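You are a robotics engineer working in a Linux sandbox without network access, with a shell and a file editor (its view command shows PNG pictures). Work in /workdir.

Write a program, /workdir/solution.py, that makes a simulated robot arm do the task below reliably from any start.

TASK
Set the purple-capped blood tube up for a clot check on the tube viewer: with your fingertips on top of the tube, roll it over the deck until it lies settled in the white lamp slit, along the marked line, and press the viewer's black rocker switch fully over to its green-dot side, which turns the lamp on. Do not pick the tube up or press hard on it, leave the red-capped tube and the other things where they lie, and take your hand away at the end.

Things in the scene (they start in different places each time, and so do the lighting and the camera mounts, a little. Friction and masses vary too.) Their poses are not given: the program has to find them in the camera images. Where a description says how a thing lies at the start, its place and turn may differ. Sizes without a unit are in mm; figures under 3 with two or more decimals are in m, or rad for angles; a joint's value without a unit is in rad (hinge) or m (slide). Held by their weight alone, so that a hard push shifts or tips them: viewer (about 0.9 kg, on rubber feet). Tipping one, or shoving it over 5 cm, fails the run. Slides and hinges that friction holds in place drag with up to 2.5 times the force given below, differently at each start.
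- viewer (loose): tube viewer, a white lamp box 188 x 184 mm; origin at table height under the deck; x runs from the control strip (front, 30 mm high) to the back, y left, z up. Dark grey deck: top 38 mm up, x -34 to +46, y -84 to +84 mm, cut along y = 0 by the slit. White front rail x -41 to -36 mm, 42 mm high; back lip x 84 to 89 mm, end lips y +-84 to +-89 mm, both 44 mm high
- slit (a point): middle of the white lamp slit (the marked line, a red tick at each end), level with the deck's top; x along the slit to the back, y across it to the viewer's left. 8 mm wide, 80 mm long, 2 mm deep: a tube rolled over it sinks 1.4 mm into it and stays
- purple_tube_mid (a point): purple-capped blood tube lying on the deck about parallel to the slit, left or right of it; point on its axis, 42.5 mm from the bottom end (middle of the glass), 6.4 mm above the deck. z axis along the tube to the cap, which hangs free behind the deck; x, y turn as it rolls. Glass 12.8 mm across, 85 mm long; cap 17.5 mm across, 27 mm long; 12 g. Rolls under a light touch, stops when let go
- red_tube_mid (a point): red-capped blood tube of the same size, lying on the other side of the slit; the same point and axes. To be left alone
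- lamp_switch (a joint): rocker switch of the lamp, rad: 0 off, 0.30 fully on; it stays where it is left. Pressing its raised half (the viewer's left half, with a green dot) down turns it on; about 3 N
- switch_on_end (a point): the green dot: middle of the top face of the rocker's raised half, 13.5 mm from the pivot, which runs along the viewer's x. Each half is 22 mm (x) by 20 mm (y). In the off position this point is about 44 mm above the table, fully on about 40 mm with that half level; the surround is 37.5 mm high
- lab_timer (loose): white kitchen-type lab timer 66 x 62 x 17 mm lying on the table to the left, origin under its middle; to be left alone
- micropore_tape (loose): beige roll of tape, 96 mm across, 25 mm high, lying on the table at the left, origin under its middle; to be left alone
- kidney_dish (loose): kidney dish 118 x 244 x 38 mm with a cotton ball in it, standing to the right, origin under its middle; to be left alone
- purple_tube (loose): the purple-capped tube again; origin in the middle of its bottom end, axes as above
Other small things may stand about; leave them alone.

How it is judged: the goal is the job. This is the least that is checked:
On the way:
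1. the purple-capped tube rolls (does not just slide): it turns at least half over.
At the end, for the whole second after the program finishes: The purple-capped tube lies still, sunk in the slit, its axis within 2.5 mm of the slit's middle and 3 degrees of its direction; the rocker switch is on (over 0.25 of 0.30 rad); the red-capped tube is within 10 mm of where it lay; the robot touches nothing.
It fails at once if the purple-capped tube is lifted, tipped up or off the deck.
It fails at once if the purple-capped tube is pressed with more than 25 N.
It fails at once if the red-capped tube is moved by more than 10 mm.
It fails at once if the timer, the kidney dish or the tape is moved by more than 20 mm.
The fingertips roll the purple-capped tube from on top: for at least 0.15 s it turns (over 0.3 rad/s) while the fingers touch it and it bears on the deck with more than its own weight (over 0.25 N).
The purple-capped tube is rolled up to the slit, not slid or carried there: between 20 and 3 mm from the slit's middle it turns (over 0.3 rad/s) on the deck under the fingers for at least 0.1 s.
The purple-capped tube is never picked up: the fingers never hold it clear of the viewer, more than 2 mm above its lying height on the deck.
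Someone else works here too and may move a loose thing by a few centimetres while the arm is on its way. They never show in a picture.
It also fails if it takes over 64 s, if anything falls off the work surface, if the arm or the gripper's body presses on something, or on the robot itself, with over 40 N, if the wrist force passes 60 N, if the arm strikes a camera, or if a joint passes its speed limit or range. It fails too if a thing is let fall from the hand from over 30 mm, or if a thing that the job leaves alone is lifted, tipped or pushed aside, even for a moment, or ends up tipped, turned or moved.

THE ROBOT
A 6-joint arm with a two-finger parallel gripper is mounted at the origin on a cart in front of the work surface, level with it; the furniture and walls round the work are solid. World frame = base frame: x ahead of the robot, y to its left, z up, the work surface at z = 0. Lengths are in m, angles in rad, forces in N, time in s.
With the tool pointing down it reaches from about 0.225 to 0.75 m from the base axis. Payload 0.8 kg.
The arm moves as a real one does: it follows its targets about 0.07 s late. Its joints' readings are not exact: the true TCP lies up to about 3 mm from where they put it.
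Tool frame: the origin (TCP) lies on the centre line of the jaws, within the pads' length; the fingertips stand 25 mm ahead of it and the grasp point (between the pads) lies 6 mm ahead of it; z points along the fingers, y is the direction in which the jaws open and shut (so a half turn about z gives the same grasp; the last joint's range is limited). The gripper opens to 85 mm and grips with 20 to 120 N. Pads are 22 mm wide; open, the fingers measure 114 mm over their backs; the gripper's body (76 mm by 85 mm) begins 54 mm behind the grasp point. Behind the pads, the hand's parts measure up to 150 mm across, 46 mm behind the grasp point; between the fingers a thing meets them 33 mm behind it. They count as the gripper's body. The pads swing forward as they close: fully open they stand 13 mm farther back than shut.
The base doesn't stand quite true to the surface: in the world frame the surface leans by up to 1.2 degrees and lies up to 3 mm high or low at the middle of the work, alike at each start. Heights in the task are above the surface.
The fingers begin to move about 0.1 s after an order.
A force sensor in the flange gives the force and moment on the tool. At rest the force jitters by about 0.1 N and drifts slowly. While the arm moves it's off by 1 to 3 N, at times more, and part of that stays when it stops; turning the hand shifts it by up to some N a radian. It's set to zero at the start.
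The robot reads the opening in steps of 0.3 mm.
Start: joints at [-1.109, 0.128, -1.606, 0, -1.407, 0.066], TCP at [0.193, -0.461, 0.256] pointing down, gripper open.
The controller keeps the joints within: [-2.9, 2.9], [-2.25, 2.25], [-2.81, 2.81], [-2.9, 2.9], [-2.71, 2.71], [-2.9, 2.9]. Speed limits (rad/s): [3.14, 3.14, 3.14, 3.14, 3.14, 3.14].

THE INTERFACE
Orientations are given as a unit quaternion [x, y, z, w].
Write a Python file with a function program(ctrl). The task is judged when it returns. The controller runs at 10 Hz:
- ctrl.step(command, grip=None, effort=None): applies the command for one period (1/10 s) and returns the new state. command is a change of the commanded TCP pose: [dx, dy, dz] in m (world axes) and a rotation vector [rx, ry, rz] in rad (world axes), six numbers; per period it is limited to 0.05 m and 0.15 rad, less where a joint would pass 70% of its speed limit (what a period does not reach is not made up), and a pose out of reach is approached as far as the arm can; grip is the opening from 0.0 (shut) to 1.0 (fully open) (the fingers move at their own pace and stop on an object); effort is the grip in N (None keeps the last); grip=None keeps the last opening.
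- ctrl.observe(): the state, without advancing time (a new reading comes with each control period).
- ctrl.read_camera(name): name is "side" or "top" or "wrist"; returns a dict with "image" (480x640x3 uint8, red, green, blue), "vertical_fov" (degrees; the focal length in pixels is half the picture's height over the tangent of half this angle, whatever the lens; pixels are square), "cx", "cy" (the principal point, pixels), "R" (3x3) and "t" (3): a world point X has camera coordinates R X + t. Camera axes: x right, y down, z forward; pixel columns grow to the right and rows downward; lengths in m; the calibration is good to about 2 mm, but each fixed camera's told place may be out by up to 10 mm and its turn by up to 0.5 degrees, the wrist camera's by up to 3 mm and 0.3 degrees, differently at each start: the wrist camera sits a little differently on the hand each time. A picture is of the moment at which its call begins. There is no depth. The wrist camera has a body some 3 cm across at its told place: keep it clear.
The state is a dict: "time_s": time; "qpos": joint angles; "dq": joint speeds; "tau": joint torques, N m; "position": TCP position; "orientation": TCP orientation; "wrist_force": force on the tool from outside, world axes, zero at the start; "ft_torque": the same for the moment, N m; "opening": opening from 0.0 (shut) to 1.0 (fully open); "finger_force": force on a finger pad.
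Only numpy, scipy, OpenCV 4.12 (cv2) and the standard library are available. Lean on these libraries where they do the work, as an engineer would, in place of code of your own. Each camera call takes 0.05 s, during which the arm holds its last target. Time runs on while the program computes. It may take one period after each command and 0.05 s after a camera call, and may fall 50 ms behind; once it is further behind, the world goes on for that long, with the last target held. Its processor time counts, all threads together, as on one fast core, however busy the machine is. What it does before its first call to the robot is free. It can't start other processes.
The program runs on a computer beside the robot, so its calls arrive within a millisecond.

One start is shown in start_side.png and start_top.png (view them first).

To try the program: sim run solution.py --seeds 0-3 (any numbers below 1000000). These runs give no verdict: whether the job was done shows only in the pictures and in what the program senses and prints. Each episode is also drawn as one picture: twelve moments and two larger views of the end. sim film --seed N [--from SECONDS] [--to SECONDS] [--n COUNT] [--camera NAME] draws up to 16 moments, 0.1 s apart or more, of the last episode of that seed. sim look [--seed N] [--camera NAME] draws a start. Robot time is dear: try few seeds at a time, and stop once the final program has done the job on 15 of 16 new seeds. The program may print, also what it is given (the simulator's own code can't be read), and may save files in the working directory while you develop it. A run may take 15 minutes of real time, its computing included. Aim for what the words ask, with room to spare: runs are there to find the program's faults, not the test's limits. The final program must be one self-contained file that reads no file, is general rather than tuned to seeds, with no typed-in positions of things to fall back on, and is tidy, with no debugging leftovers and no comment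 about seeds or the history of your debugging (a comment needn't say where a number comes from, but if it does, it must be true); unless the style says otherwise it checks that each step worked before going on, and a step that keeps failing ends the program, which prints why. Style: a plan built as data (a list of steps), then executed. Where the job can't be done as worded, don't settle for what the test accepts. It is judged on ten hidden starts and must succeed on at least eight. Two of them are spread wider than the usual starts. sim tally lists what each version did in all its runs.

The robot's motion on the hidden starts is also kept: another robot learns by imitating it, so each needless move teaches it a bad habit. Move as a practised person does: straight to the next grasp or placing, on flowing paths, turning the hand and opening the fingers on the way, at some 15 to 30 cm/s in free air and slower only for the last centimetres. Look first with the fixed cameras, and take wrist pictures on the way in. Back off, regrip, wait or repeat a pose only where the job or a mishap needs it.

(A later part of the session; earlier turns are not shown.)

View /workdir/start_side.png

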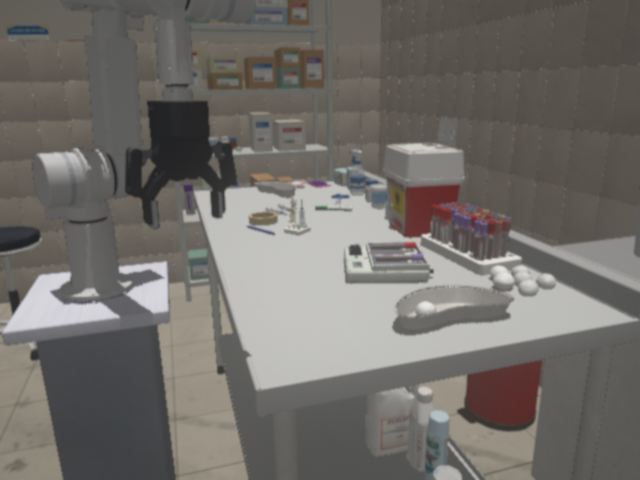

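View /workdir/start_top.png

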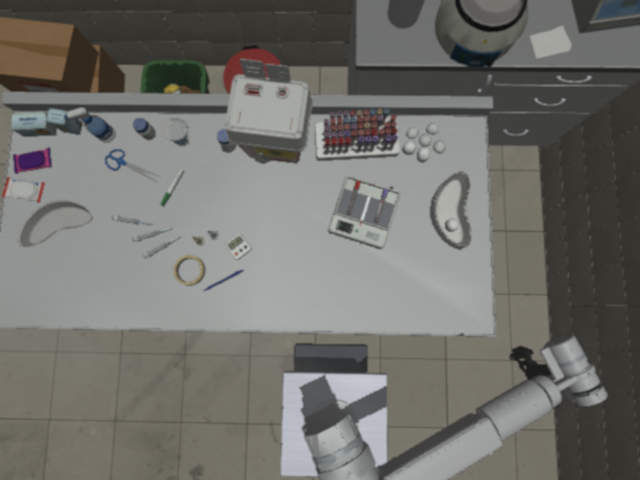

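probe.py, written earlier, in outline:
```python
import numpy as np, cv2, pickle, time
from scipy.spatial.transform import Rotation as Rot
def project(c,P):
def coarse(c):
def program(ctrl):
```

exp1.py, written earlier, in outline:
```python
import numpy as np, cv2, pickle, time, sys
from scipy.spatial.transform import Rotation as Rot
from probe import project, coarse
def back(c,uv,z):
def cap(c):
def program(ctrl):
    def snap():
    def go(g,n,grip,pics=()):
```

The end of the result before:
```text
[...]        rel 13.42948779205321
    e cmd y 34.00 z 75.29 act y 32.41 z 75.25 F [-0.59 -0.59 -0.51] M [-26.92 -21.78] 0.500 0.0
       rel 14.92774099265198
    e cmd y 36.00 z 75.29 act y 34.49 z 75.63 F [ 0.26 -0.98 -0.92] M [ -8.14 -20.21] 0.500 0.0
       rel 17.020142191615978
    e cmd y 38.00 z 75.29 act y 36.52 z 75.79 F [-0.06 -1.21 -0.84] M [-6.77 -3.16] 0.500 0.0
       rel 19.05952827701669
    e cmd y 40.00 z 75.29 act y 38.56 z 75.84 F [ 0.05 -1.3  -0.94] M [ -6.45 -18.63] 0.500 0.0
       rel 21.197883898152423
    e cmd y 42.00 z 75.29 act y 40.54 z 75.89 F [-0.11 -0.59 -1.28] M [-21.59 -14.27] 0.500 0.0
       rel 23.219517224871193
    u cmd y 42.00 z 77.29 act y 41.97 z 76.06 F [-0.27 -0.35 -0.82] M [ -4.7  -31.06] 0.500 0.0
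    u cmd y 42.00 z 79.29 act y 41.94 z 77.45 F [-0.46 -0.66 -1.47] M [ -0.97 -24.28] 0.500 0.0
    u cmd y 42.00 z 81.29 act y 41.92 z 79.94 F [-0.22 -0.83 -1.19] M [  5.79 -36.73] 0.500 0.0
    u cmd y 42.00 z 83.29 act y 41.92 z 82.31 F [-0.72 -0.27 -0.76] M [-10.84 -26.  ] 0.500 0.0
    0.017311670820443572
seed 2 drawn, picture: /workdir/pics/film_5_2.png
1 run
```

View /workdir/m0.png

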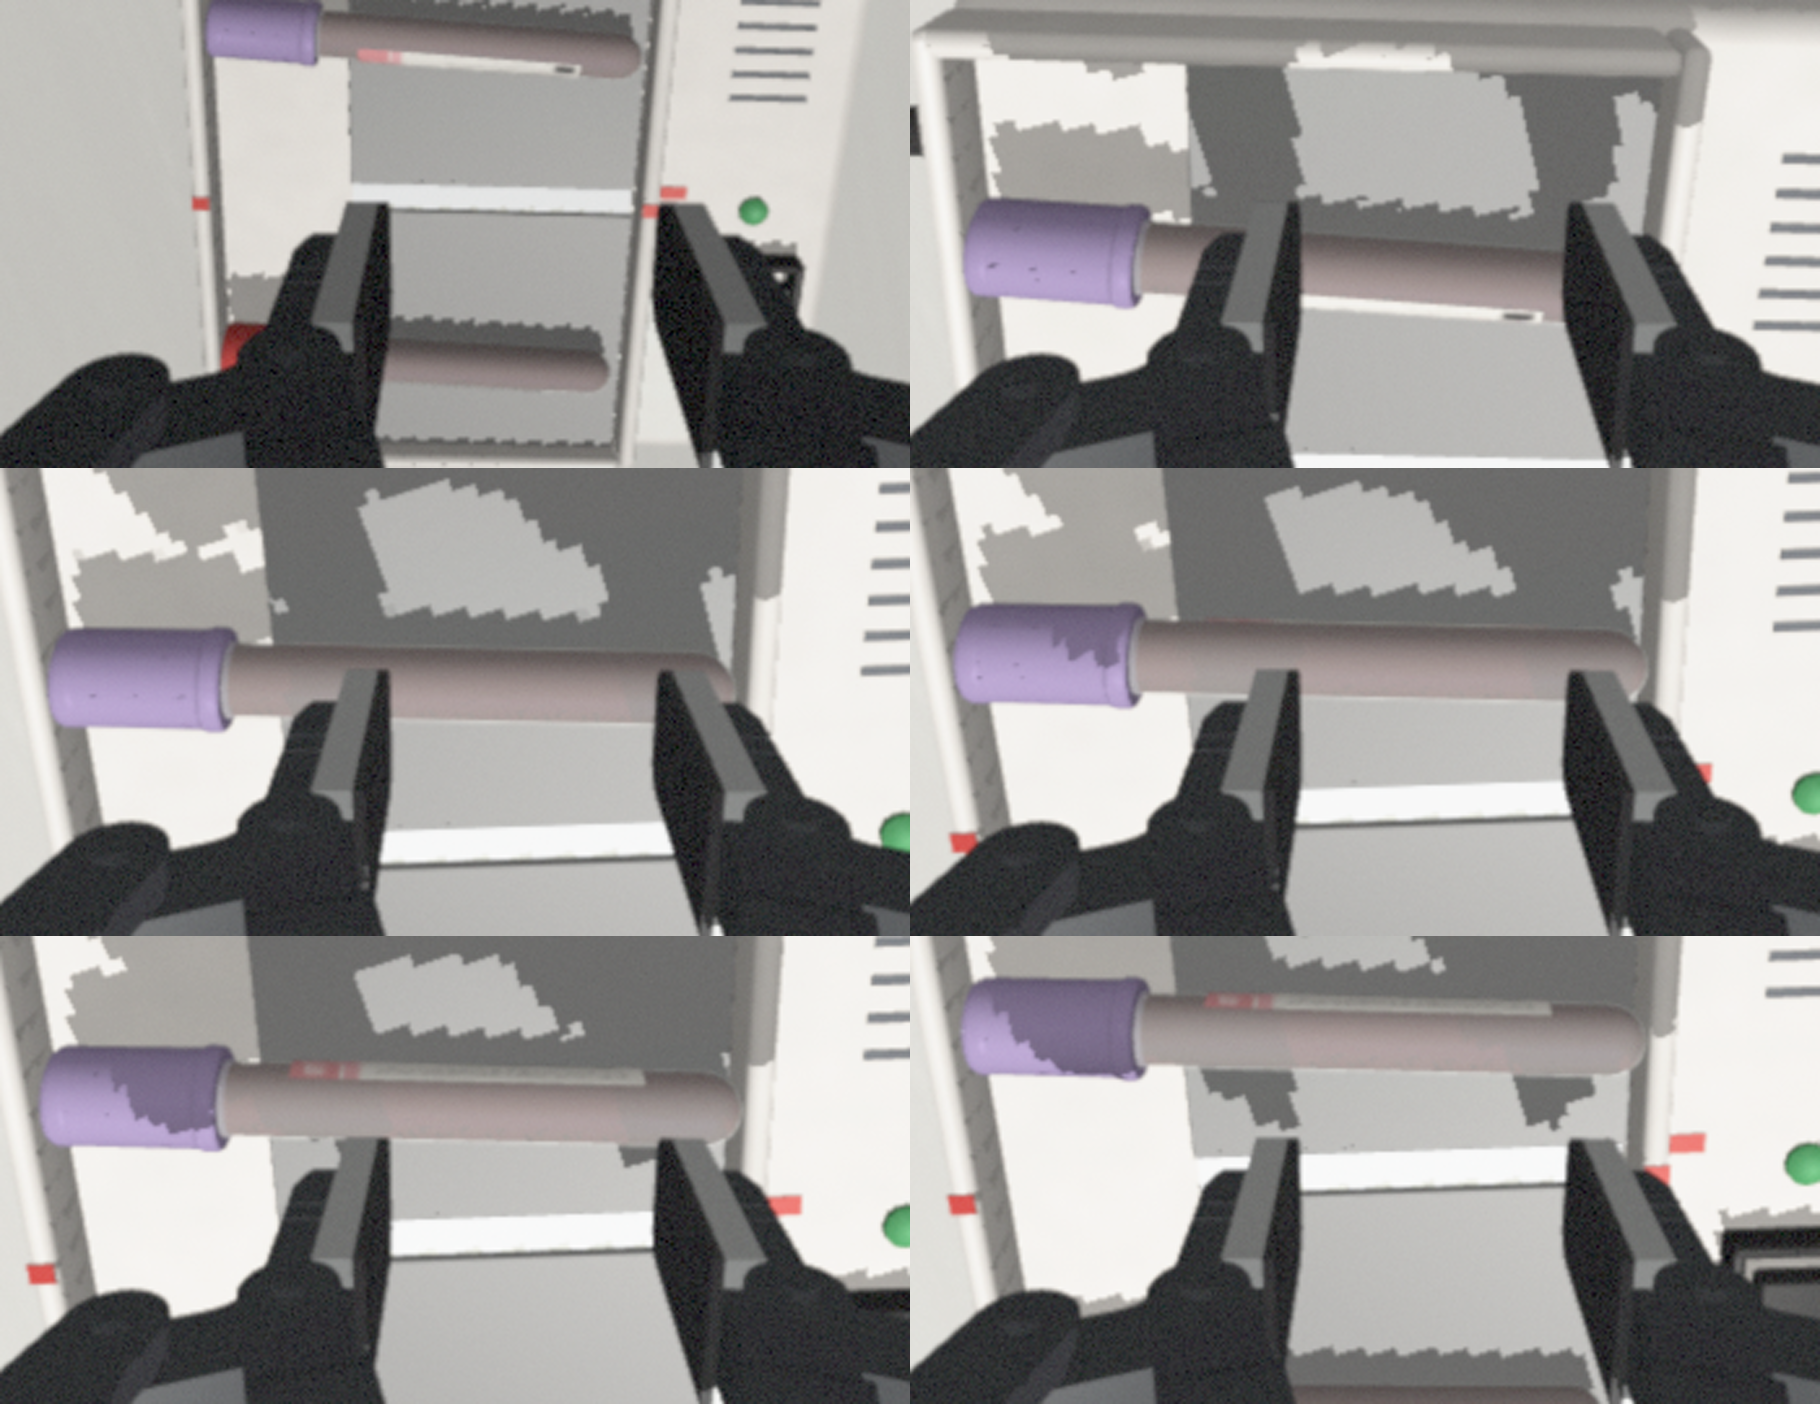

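```bash
cd /workdir; cat > an2.py <<'E'
import cv2,pickle,glob,numpy as np
from probe import project
from exp1 import back
from scipy.spatial.transform import Rotation as Rot
from scipy.optimize import least_squares
np.set_printoptions(precision=2,suppress=True,linewidth=150)
def blobs(m):
    n,l,st,ce=cv2.connectedComponentsWithStats(m.astype(np.uint8))
    return [(ce[i],st[i,4]) for i in range(1,n) if st[i,4]>8]
out=[]
for k,f in enumerate(sorted(glob.glob('data/h_*'))):
    L=pickle.load(open(f,'rb'))[1:6]
    for j in (0,2,4):
        s,c=L[j]
        B0=np.array([[.5908,.044,.0438],[.684,-.1457,.0468]][k]);F0=np.array([[.4707,.0044,.0423],[.5636,-.1045,.0442]][k])
        r,g,b=c['image'].astype(float).transpose(2,0,1)
        red=(r>1.6*g+8)&(r>1.6*b)
        ub=min(blobs(red),key=lambda b:np.linalg.norm(b[0]-project(c,B0)))[0]
        dz=[0,.0025][k];B=back(c,ub,.044+dz);a=np.arctan2(*(B0-F0)[1::-1])
        def rect(a,z,xs,ys):
            ex=np.array([np.cos(a),np.sin(a),0]);ey=np.cross([0,0,1],ex);o=B-.0865*ex;o[2]=dz
            X,Y=np.meshgrid(xs,ys);uv=project(c,o+X[...,None]*ex+Y[...,None]*ey+[0,0,z]).astype(np.float32)
            return cv2.remap(c['image'],uv[...,0],uv[...,1],cv2.INTER_LINEAR),o,ex,ey
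        ys=np.arange(-.01,.01,.0001)
        for it in range(2):
            im=rect(a,.0375,np.arange(-.03,-.015,.001),ys)[0][...,1].mean(1);w=im>(im.max()+im[:20].mean())/2
            a-=ys[w].mean()/.109
        xs=np.arange(-.105,-.03,.0001);ys=np.arange(-.095,.095,.0001)
        im,o,ex,ey=rect(a,.030,xs,ys)
        res=[]
        for u,A in blobs((g>1.35*r+4)&(g>1.2*b)):
            for z in (.031,.044):
                d=back(c,u,z+dz)-o;res.append([d@ex*1e3,d@ey*1e3])
        lg=np.log(im[...,1].astype(np.float32)+5);bh=cv2.morphologyEx(lg,cv2.MORPH_BLACKHAT,np.ones((50,1)))
        V=[(xs[0]*1e3+u[0]/10,ys[0]*1e3+u[1]/10,A/100) for u,A in blobs(bh>.35) if A>2500 and u[1]<900]
        print(k,j,np.degrees(a),np.array(res).ravel(),'\n',np.array(V).T)
        out.append(cv2.resize(im[...,::-1],None,fx=.4,fy=.4))
    s,c=L[0];R=Rot.from_quat(s['orientation']).as_matrix()
    print('tips',[project(c,s['position']+R@[x,y,.022]) for x in(.0085,-.0085) for y in (-.02125,.02125)])
    cv2.imwrite('t%d.png'%k,cv2.resize((c['image'][280:360,230:430,::-1].astype(float)*3).clip(0,255).astype(np.uint8),None,fx=9,fy=5,interpolation=cv2.INTER_NEAREST))
    print(c['image'][293:303,262:276,1])
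cv2.imwrite('z.png',np.vstack([np.hstack(out),cv2.imread('t0.png'),cv2.imread('t1.png')]))
E
python3 an2.py
```

View /workdir/z.png

```text
0 0 18.196126695816183 [-70.93   5.38 -68.02   2.4  -73.57  61.94 -70.55  56.58] 
 [[-71.69 -71.63 -71.57 -71.51 -71.84 -71.6 ]
 [-64.51 -57.52 -50.53 -43.52 -36.47 -29.51]
 [ 41.79  39.1   42.35  39.16  42.    38.5 ]]
0 2 18.196126695816183 [-71.44   5.47 -66.6    0.59] 
 [[-72.14 -72.37 -72.23 -71.99 -72.2  -71.96]
 [-64.6  -57.55 -50.46 -43.46 -36.41 -29.37]
 [ 39.32  40.36  43.27  40.36  40.89  42.52]]
0 4 18.03843188981687 [-71.45   5.18 -66.31   3.34 -76.24  62.48 -70.75  56.46] 
 [[-72.09 -72.14 -72.04 -72.21 -71.9  -71.94]
 [-65.16 -58.04 -50.94 -43.91 -36.83 -29.81]
 [ 46.01  46.    44.72  45.16  42.61  40.98]]
tips [array([277.36, 294.  ]), array([380.4 , 294.06]), array([278.41, 330.43]), array([378.19, 330.49])]
[[93 90 78 55 51 51 46 47 48 47 44 45 48 48]
 [93 91 90 83 80 70 53 53 47 48 49 59 69 64]
 [89 90 88 89 88 85 79 77 65 46 47 64 85 85]
 [67 69 66 67 65 65 60 49 41 27 36 66 88 90]
 [61 64 64 65 66 59 46 22 19 16 23 60 89 90]
 [67 66 63 71 69 60 43 18 17 12 20 46 82 90]
 [69 68 69 69 66 58 32 18 16 16 13 42 74 90]
 [67 68 69 64 66 53 25 15 15 10 12 34 65 83]
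 [67 69 69 66 64 47 21 14 14 10 15 37 71 96]
 [69 67 67 64 61 41 19 14 14 10 14 36 76 95]]
1 0 -19.1008314015164 [-71.1    5.3  -67.7    1.75 -74.33  62.14 -70.8   56.17] 
 [[-72.16 -72.02 -72.04 -71.62 -71.58]
 [-64.62 -57.61 -50.6  -36.6  -29.64]
 [ 45.33  45.51  45.15  43.11  41.81]]
1 2 -18.78544178951778 [-71.35   5.55 -65.71  -0.3 ] 
 [[-51.17 -72.85 -72.72 -72.55 -72.38 -72.31 -72.21]
 [-92.15 -64.17 -57.14 -50.14 -43.14 -36.16 -29.17]
 [ 79.24  45.6   45.93  46.29  46.41  46.56  47.18]]
1 4 -19.205961272182602 [-71.22   5.19 -65.27   2.4  -77.28  62.97 -70.88  55.9 ] 
 [[-72.22 -72.14 -72.21 -72.01 -71.95 -71.83]
 [-64.73 -57.69 -50.59 -43.66 -36.65 -29.64]
 [ 42.85  42.3   38.51  45.21  45.37  45.03]]
tips [array([277.32, 294.  ]), array([380.37, 294.06]), array([278.38, 330.43]), array([378.17, 330.49])]
[[197 197 195 175 125  98  95  95  96  94  95  96  95  94]
 [197 197 194 176 124  97  97  97  98  95  96  95  94  94]
 [197 197 195 170 110  98  93  94  93  96  96  95  93  96]
 [197 195 190 169 117 100  94  92  93  91  92  92  94  92]
 [195 176 151 132  97  81  82  80  80  81  80  79  77  75]
 [185 148  94  79  69  67  62  63  62  63  62  60  63  54]
 [177 119  66  57  58  57  55  57  54  56  58  56  53  44]
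 [168  98  59  57  57  58  55  58  56  57  55  55  52  38]
 [161  80  56  58  56  57  56  56  57  57  57  56  51  36]
 [142  71  56  56  58  57  56  58  56  56  58  55  50  29]]
```

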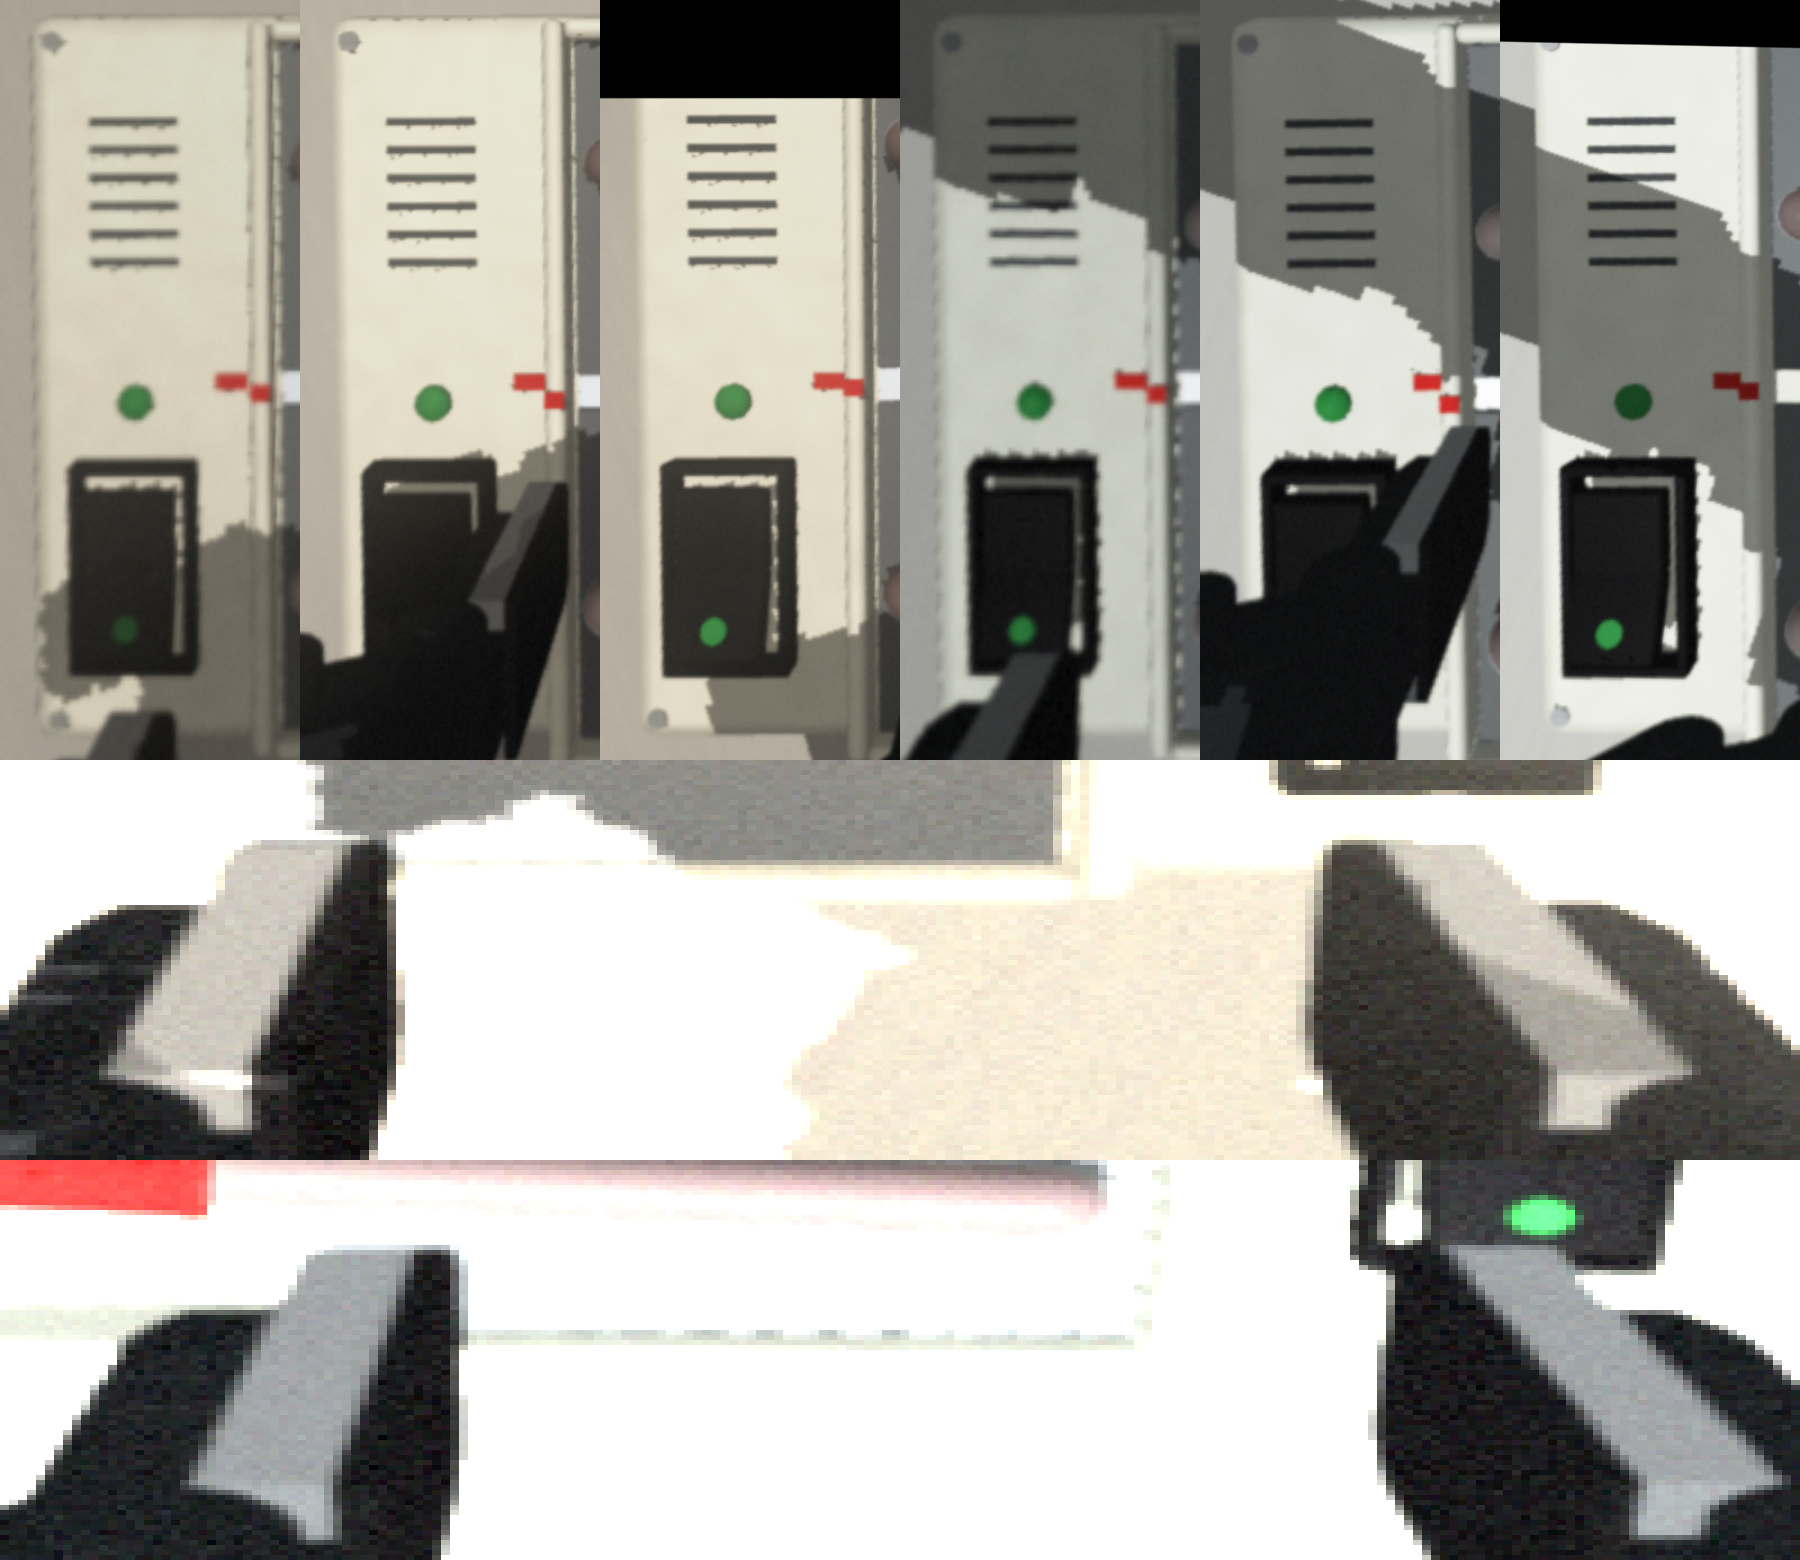

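```bash
cd /workdir; cat > solution.py <<'E'
"""Roll the purple-capped tube into the viewer's lamp slit and switch the lamp on.

The top camera gives a rough place, the wrist camera the exact one. The two
fingertips rest on the glass, spread along it. A rolling tube moves half as far
as the hand and so runs off the fingertips after some 2 cm: the way to the slit
is covered in a few equal strokes, and a slight turn of the hand during a stroke
steers the tube parallel to the slit. Lengths are in m, angles in rad, forces in N.
"""
from collections import namedtuple
from itertools import combinations

import cv2
import numpy as np
from scipy.optimize import least_squares
from scipy.spatial.transform import Rotation

cv2.setNumThreads(1)

# Viewer, in its own frame.
DECK_Z = 0.038
SLIT_X = 0.006
SLIT_HALF_WIDTH = 0.004
BACK_TICK = np.array([0.0865, 0.0, 0.044])
VENTS = np.array([[-0.072, -0.0645 + 0.007 * i, 0.030] for i in range(6)])
PILOT_LAMP = np.array([-0.0713, 0.0053, 0.031])
GREEN_DOT = np.array([-0.071, 0.0563, 0.044])

# Tube.
GLASS_R = 0.0064
AXIS_Z = DECK_Z + GLASS_R
TUBE_TOP = AXIS_Z + GLASS_R
SINK = 0.0014
CAP_X = 0.069               # usual place of the cap's middle on the viewer
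CAP_TO_GRIP = 0.062         # from the cap's middle to the point between the fingertips

# Hand.
DT = 0.1
ROLL_OPENING = 0.5
PRESS_OPENING = 0.06
TIP_CORNER = (0.0077, 0.022)  # tool y and z are set by the opening; see Job.calibrate
STROKE = 0.0175             # longest way the tube is rolled in one stroke
ROLL_FORCE = 4.0
SWITCH_FORCE = 8.0
MAX_TWIST = np.radians(8)

# What counts as settled in the slit.
SETTLED_OFFSET = 0.0012
SETTLED_SKEW = np.radians(1.5)

Step = namedtuple("Step", "name act check tries")
Tube = namedtuple("Tube", "x y skew")   # point between the fingertips, viewer frame


class Failure(Exception):
    """A step did not work; the message says why."""


class Frame:
    """An upright frame: origin and turn about z."""

    def __init__(self, origin, yaw):
        self.origin, self.yaw = np.array(origin, float), yaw
        self.axes = Rotation.from_euler("z", yaw).as_matrix()

    def world(self, points):
        return np.asarray(points) @ self.axes.T + self.origin

    def local(self, points):
        return (np.asarray(points) - self.origin) @ self.axes


# ---------------------------------------------------------------- vision

class Picture:
    """A camera image with its pinhole model; `shift` corrects the camera's place."""

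    def __init__(self, shot, shift=0.0):
        self.image = shot["image"]
        self.R, self.t = np.array(shot["R"]), np.array(shot["t"]) + shift
        self.eye = -self.R.T @ self.t
        self.focal = self.image.shape[0] / 2 / np.tan(np.radians(shot["vertical_fov"]) / 2)
        self.centre = np.array([shot["cx"], shot["cy"]])
        self.rgb = self.image.astype(np.float32)

    def project(self, points):
        q = points @ self.R.T + self.t
        return self.focal * q[..., :2] / q[..., 2:] + self.centre

    def on_plane(self, pixels, z):
        uv = (np.asarray(pixels, float) - self.centre) / self.focal
        rays = np.concatenate([uv, np.ones_like(uv[..., :1])], -1) @ self.R
        return self.eye + rays * (z - self.eye[2]) / rays[..., 2:]

    def rectify(self, frame, xs, ys, z):
        """The image resampled on a level grid of the frame; rows follow xs."""
        grid = np.stack(np.broadcast_arrays(xs[:, None], ys[None, :], z), -1)
        uv = self.project(frame.world(grid)).astype(np.float32)
        return cv2.remap(self.rgb, uv, None, cv2.INTER_LINEAR)

    def blobs(self, mask, z, least, most):
        """Pixel lists of the mask's blobs whose area at height z is within the bounds."""
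        pixel_area = ((self.eye[2] - z) / self.focal) ** 2
        _, labels, stats, _ = cv2.connectedComponentsWithStats(mask.astype(np.uint8))
        found = []
        for i, (u, v, w, h, area) in enumerate(stats):
            if i and least < area * pixel_area < most:
                rows, cols = np.nonzero(labels[v:v + h, u:u + w] == i)
                found.append(np.stack([cols + u, rows + v], -1))
        return found


def is_red(rgb):
    return rgb[..., 0] > 1.6 * np.maximum(rgb[..., 1], rgb[..., 2]) + 8


def is_green(rgb):
    return (rgb[..., 1] > 1.3 * rgb[..., 0] + 4) & (rgb[..., 1] > 1.2 * rgb[..., 2])


def is_purple(rgb):
    return (rgb[..., 2] > 1.22 * rgb[..., 1] + 4) & (rgb[..., 0] > 1.02 * rgb[..., 1])


def viewer_templates(cell, reach=0.096):
    """Plan views of the viewer (white box, grey deck, black switch) at a range of turns."""
    ticks = np.arange(-reach, reach + cell / 2, cell)
    u, v = np.meshgrid(ticks, ticks, indexing="ij")
    templates = []
    for yaw in np.radians(np.arange(-72, 73, 4)):
        x, y = u * np.cos(yaw) + v * np.sin(yaw), v * np.cos(yaw) - u * np.sin(yaw)
        plan = np.ones(x.shape, np.float32)
        plan[(abs(x - SLIT_X) < 0.04) & (abs(y) < 0.084) & (abs(y) > SLIT_HALF_WIDTH)] = 0.45
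        plan[(abs(x + 0.071) < 0.015) & (abs(y - 0.043) < 0.025)] = 0.1
        templates.append((yaw, cv2.GaussianBlur(plan, (0, 0), 0.8)))
    return templates


CELL = 0.004
TEMPLATES = viewer_templates(CELL)


def find_viewer_roughly(pic):
    """Match the viewer's plan over the part of the bench that the arm reaches."""
    xs, ys = np.arange(0.15, 0.88, CELL), np.arange(-0.5, 0.5, CELL)
    bench = cv2.cvtColor(pic.rectify(Frame([0, 0, 0], 0), xs, ys, DECK_Z), cv2.COLOR_RGB2GRAY)
    matches = []
    for yaw, plan in TEMPLATES:
        _, score, _, (j, i) = cv2.minMaxLoc(cv2.matchTemplate(bench, plan, cv2.TM_CCOEFF_NORMED))
        matches.append((score, xs[i + len(plan) // 2], ys[j + len(plan) // 2], yaw))
    score, x, y, yaw = max(matches)
    return Frame([x, y, 0], yaw) if score > 0.45 else None


def find_tube_roughly(pic, viewer):
    """The most purple place in the channel where the caps hang."""
    xs, ys = np.arange(0.055, 0.081, 0.002), np.arange(-0.078, 0.079, 0.001)
    r, g, b = pic.rectify(viewer, xs, ys, AXIS_Z).mean(0).T
    purple = cv2.blur(((b - g) / (r + g + b + 1))[None], (9, 1))[0]
    if purple.max() - np.median(purple) < 0.02:
        return None
    return Tube(CAP_X - CAP_TO_GRIP, ys[purple.argmax()], 0.0)


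def find_vents(pic, guess):
    """The row of vent slots: their indices, their pixels and the viewer frame they imply."""
    z = guess.origin[2] + VENTS[0, 2]
    dark = cv2.morphologyEx(np.log(pic.rgb[..., 1] + 8), cv2.MORPH_BLACKHAT, np.ones((9, 1)))
    mask = cv2.morphologyEx((dark > 0.3).astype(np.uint8), cv2.MORPH_OPEN, np.ones((1, 5)))
    pixels = np.array([blob.mean(0) for blob in pic.blobs(mask, z, 18e-6, 70e-6)]).reshape(-1, 2)
    points = pic.on_plane(pixels, z)
    span = VENTS[-1, 1] - VENTS[0, 1]
    for a, b in combinations(points[np.argsort(guess.local(points)[:, 1])], 2):
        yaw = np.arctan2(a[0] - b[0], b[1] - a[1])
        if abs(np.linalg.norm(b - a) - span) > 0.0025 or abs(yaw - guess.yaw) > 0.6:
            continue
        gaps = np.linalg.norm(np.linspace(a, b, len(VENTS))[:, None] - points, axis=-1)
        seen = np.flatnonzero(gaps.min(1) < 0.0012)
        if len(seen) >= 4:
            origin = (a + b) / 2 - Frame([0, 0, 0], yaw).world(VENTS.mean(0))
            return seen, pixels[gaps.argmin(1)[seen]], Frame(origin, yaw)
    return None


def find_viewer(pic, guess):
    """Fit the viewer's place, height and turn to its vent slots and its back tick."""
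    vents = find_vents(pic, guess)
    if vents is None:
        return None
    seen, pixels, rough = vents
    tick = rough.world(BACK_TICK)
    by_hand = cv2.dilate((pic.image.max(-1) < 28).astype(np.uint8), np.ones((7, 7)))
    for blob in pic.blobs(is_red(pic.rgb), tick[2], 8e-6, 50e-6):
        if by_hand[blob[:, 1], blob[:, 0]].any():
            continue
        if np.linalg.norm(pic.on_plane(blob.mean(0), tick[2]) - tick) > 0.016:
            continue
        marks, target = np.vstack([VENTS[seen], BACK_TICK]), np.vstack([pixels, blob.mean(0)])
        fit = least_squares(lambda p: (pic.project(Frame(p[:3], p[3]).world(marks)) - target).ravel(),
                            np.r_[rough.origin, rough.yaw], method="lm")
        if np.sqrt(np.mean(fit.fun ** 2)) < 1.2 and abs(fit.x[2]) < 0.015:
            return Frame(fit.x[:3], fit.x[3])
    return None


def find_tube(pic, viewer):
    """Find the purple cap, then the line through it that best fits the glass's outline."""
    z = viewer.origin[2] + AXIS_Z
    caps = [viewer.local(pic.on_plane(blob, z)) for blob in pic.blobs(is_purple(pic.rgb), z, 250e-6, 900e-6)]
    caps = [(cap.mean(0)[:2], len(cap)) for cap in caps]
    caps = [(size, *at) for at, size in caps if abs(at[0] - CAP_X) < 0.015 and abs(at[1]) < 0.08]
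    if not caps:
        return None
    _, cap_x, cap_y = max(caps)

    cell = 0.0002
    along, across = np.arange(-0.092, -0.017, 0.001), np.arange(-130, 131) * cell
    patch = np.log(pic.rectify(viewer, cap_x + along, cap_y + across, AXIS_Z) + 10)
    patch = cv2.GaussianBlur(patch, (0, 0), sigmaX=1.5, sigmaY=0.7)
    slope = np.gradient(patch, axis=1)
    edges = np.tanh(abs(slope.mean(-1)) / 0.04) + np.tanh(abs(slope[..., 0] - slope[..., 1]) / 0.012)
    eye = viewer.local(pic.eye)
    lean = (cap_y - eye[1]) / (eye[2] - AXIS_Z)
    half_width = GLASS_R * np.hypot(1, lean)

    skews, shifts = np.radians(np.arange(-11, 11.01, 0.1)), np.arange(-3, 4) * cell
    lines = shifts[:, None, None] + np.tan(skews)[:, None] * along
    rows = np.arange(len(along))
    score = sum(edges[rows, np.rint((lines + side * half_width - across[0]) / cell).astype(int).clip(0, len(across) - 1)]
                for side in (-1, 1)).mean(-1)
    i, j = np.unravel_index(score.argmax(), score.shape)
    y = cap_y + shifts[i] - CAP_TO_GRIP * np.tan(skews[j])
    # Near the slit the tube lies lower than assumed, which displaces it in the picture.
    if abs(y) < SLIT_HALF_WIDTH / 2:
        y += SINK * lean
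    return Tube(cap_x - CAP_TO_GRIP, y, skews[j])
E
cat > tv.py <<'E'
import pickle,glob,time,sys,numpy as np
from solution import *
np.set_printoptions(precision=1,suppress=True)
for f in sorted(glob.glob('data/[he]_*')):
    L=pickle.load(open(f,'rb'));t=time.process_time();p=Picture(L[0][1]);v=find_viewer_roughly(p);tb=find_tube_roughly(p,v)
    print(f,v.origin*1e3,np.degrees(v.yaw),tb.y*1e3,time.process_time()-t)
    for s,c in L[1:]:
        if c['vertical_fov']<60: continue
        t=time.process_time();p=Picture(c);w=find_viewer(p,v);v=w or v;tb=find_tube(p,v);t=time.process_time()-t
        print('  hand',v.local(s['position'])*1e3,'viewer',w and (w.origin*1e3,'%.2f'%np.degrees(w.yaw)),'tube',tb and '%.1f %.1f %.1f'%(tb.x*1e3,tb.y*1e3,np.degrees(tb.skew)),'%.3f'%t)
E
python3 tv.py
```

```text
data/e_17992223547.pkl [602. -88.   0.] -16.0 -55.99999999999998 0.02850708199999996
  hand [ -82.  -164.3  194.2] viewer None tube 1.9 -48.2 -3.5 0.010
  hand [-32.9 -92.8 179.7] viewer None tube 0.4 -48.4 -3.5 0.009
  hand [  4.9 -45.7 170.3] viewer (array([595.4, -88.5,   0.3]), '-16.29') tube 5.4 -46.8 -3.2 0.021
  hand [  6.5 -49.  144.1] viewer (array([595.4, -88.8,   0.2]), '-16.33') tube 5.3 -46.8 -3.0 0.019
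  hand [  8.2 -55.6 103.1] viewer None tube 5.6 -46.5 -3.4 0.020
  hand [  9.2 -58.3  85.1] viewer None tube 5.9 -46.0 -3.8 0.017
  hand [  9.8 -58.2  81.4] viewer None tube 5.9 -46.0 -3.2 0.017
  hand [ 10.1 -58.   77.5] viewer None tube 6.0 -45.9 -3.3 0.017
  hand [ 10.5 -33.7  76.1] viewer (array([595.1, -88.9,   1.4]), '-16.29') tube 5.6 -34.4 -3.3 0.019
  hand [  8.3 -34.   77.1] viewer (array([595.1, -88.8,   1.3]), '-16.27') tube 3.6 -34.4 -3.6 0.020
data/e_17992224342.pkl [602. -88.   0.] -16.0 -55.99999999999998 0.02767440199999993
  hand [  4.8 -45.6 170.2] viewer (array([595.4, -88.5,   0.4]), '-16.25') tube 5.3 -46.9 -3.2 0.020
  hand [  3.2 -58.7  84.9] viewer None tube 6.1 -46.4 -2.9 0.020
  hand [  4.  -58.6  79.1] viewer None tube 6.1 -46.5 -3.0 0.018
  hand [  4.2 -58.6  75.8] viewer None tube 6.2 -46.3 -3.2 0.017
  hand [  3.6 -36.5  75.5] viewer None tube 5.5 -36.3 -3.5 0.019
  hand [  3.4 -33.7  75.5] viewer None tube 5.3 -34.6 -4.0 0.017
  hand [  3.4 -31.8  75.5] viewer None tube 5.2 -33.9 -3.7 0.018
  hand [  3.3 -29.8  75.5] viewer None tube 5.1 -33.4 -3.2 0.018
  hand [  3.2 -27.7  75.4] viewer None tube 4.8 -32.0 -3.8 0.019
  hand [  2.9 -25.6  75.2] viewer None tube 4.5 -31.3 -3.9 0.018
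  hand [  2.7 -23.4  74. ] viewer (array([595.3, -88.8,   1.3]), '-16.27') tube 3.8 -30.6 -3.8 0.020
  hand [  2.5 -21.6  73.8] viewer (array([595.3, -88.7,   1.3]), '-16.24') tube 3.5 -29.9 -3.9 0.017
  hand [  2.6 -19.4  73.9] viewer (array([595.2, -88.9,   1.4]), '-16.30') tube 3.6 -29.2 -3.9 0.018
  hand [  2.9 -17.3  74.2] viewer (array([595.2, -88.9,   1.5]), '-16.29') tube 3.5 -29.3 -3.7 0.018
  hand [  3.1 -15.4  74.5] viewer (array([595.2, -88.8,   1.3]), '-16.26') tube 3.6 -29.2 -3.6 0.018
  hand [  3.1 -13.3  74.6] viewer (array([595.2, -88.8,   1.3]), '-16.28') tube 3.6 -29.3 -3.6 0.018
  hand [  3.2 -11.2  74.4] viewer (array([595.1, -88.9,   1.5]), '-16.34') tube 3.6 -29.1 -3.5 0.018
  hand [ 3.  -9.9 81. ] viewer (array([595.2, -88.8,   1.3]), '-16.29') tube 3.5 -29.2 -3.7 0.017
data/h_17992222311.pkl [498.  24.   0.] 16.0 -51.99999999999998 0.021152755999999995
  hand [ -9.2   9.8 221.1] viewer (array([508.9,  17.2,  -0.5]), '18.29') tube 7.2 -55.6 -1.0 0.023
  hand [ -9.   10.  150.2] viewer (array([508.6,  17. ,   0.1]), '18.23') tube 7.5 -55.7 -0.7 0.020
  hand [ -8.7  10.2 100.2] viewer (array([508.5,  16.7,   0.2]), '18.18') tube 8.1 -55.5 -0.7 0.020
  hand [ -8.9 -35.1  90.2] viewer (array([508.5,  16.7,   0.3]), '18.15') tube 7.9 -55.4 -0.7 0.018
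  hand [-8.2 55.3 90.5] viewer (array([508.2,  16.6,   0.2]), '18.17') tube 8.5 -55.4 -1.6 0.019
data/h_17992222317.pkl [ 606. -120.    0.] -20.0 -39.999999999999964 0.02115961699999991
  hand [  0.1  -2.9 217.6] viewer (array([ 602.8, -117.4,    3.1]), '-19.10') tube 6.4 -39.7 1.6 0.017
  hand [  0.6  -2.8 146.8] viewer (array([ 602.3, -117.4,    3.4]), '-19.00') tube 6.4 -39.8 1.3 0.018
  hand [ 0.7 -2.8 97.5] viewer (array([ 602.2, -117.4,    2.9]), '-18.97') tube 6.8 -39.8 1.4 0.020
  hand [  1.6 -48.1  87.8] viewer None tube 7.0 -38.9 1.6 0.018
  hand [ 0.2 42.5 87.8] viewer (array([ 601.9, -117.5,    2.7]), '-19.18') tube 7.1 -39.8 1.4 0.020
```

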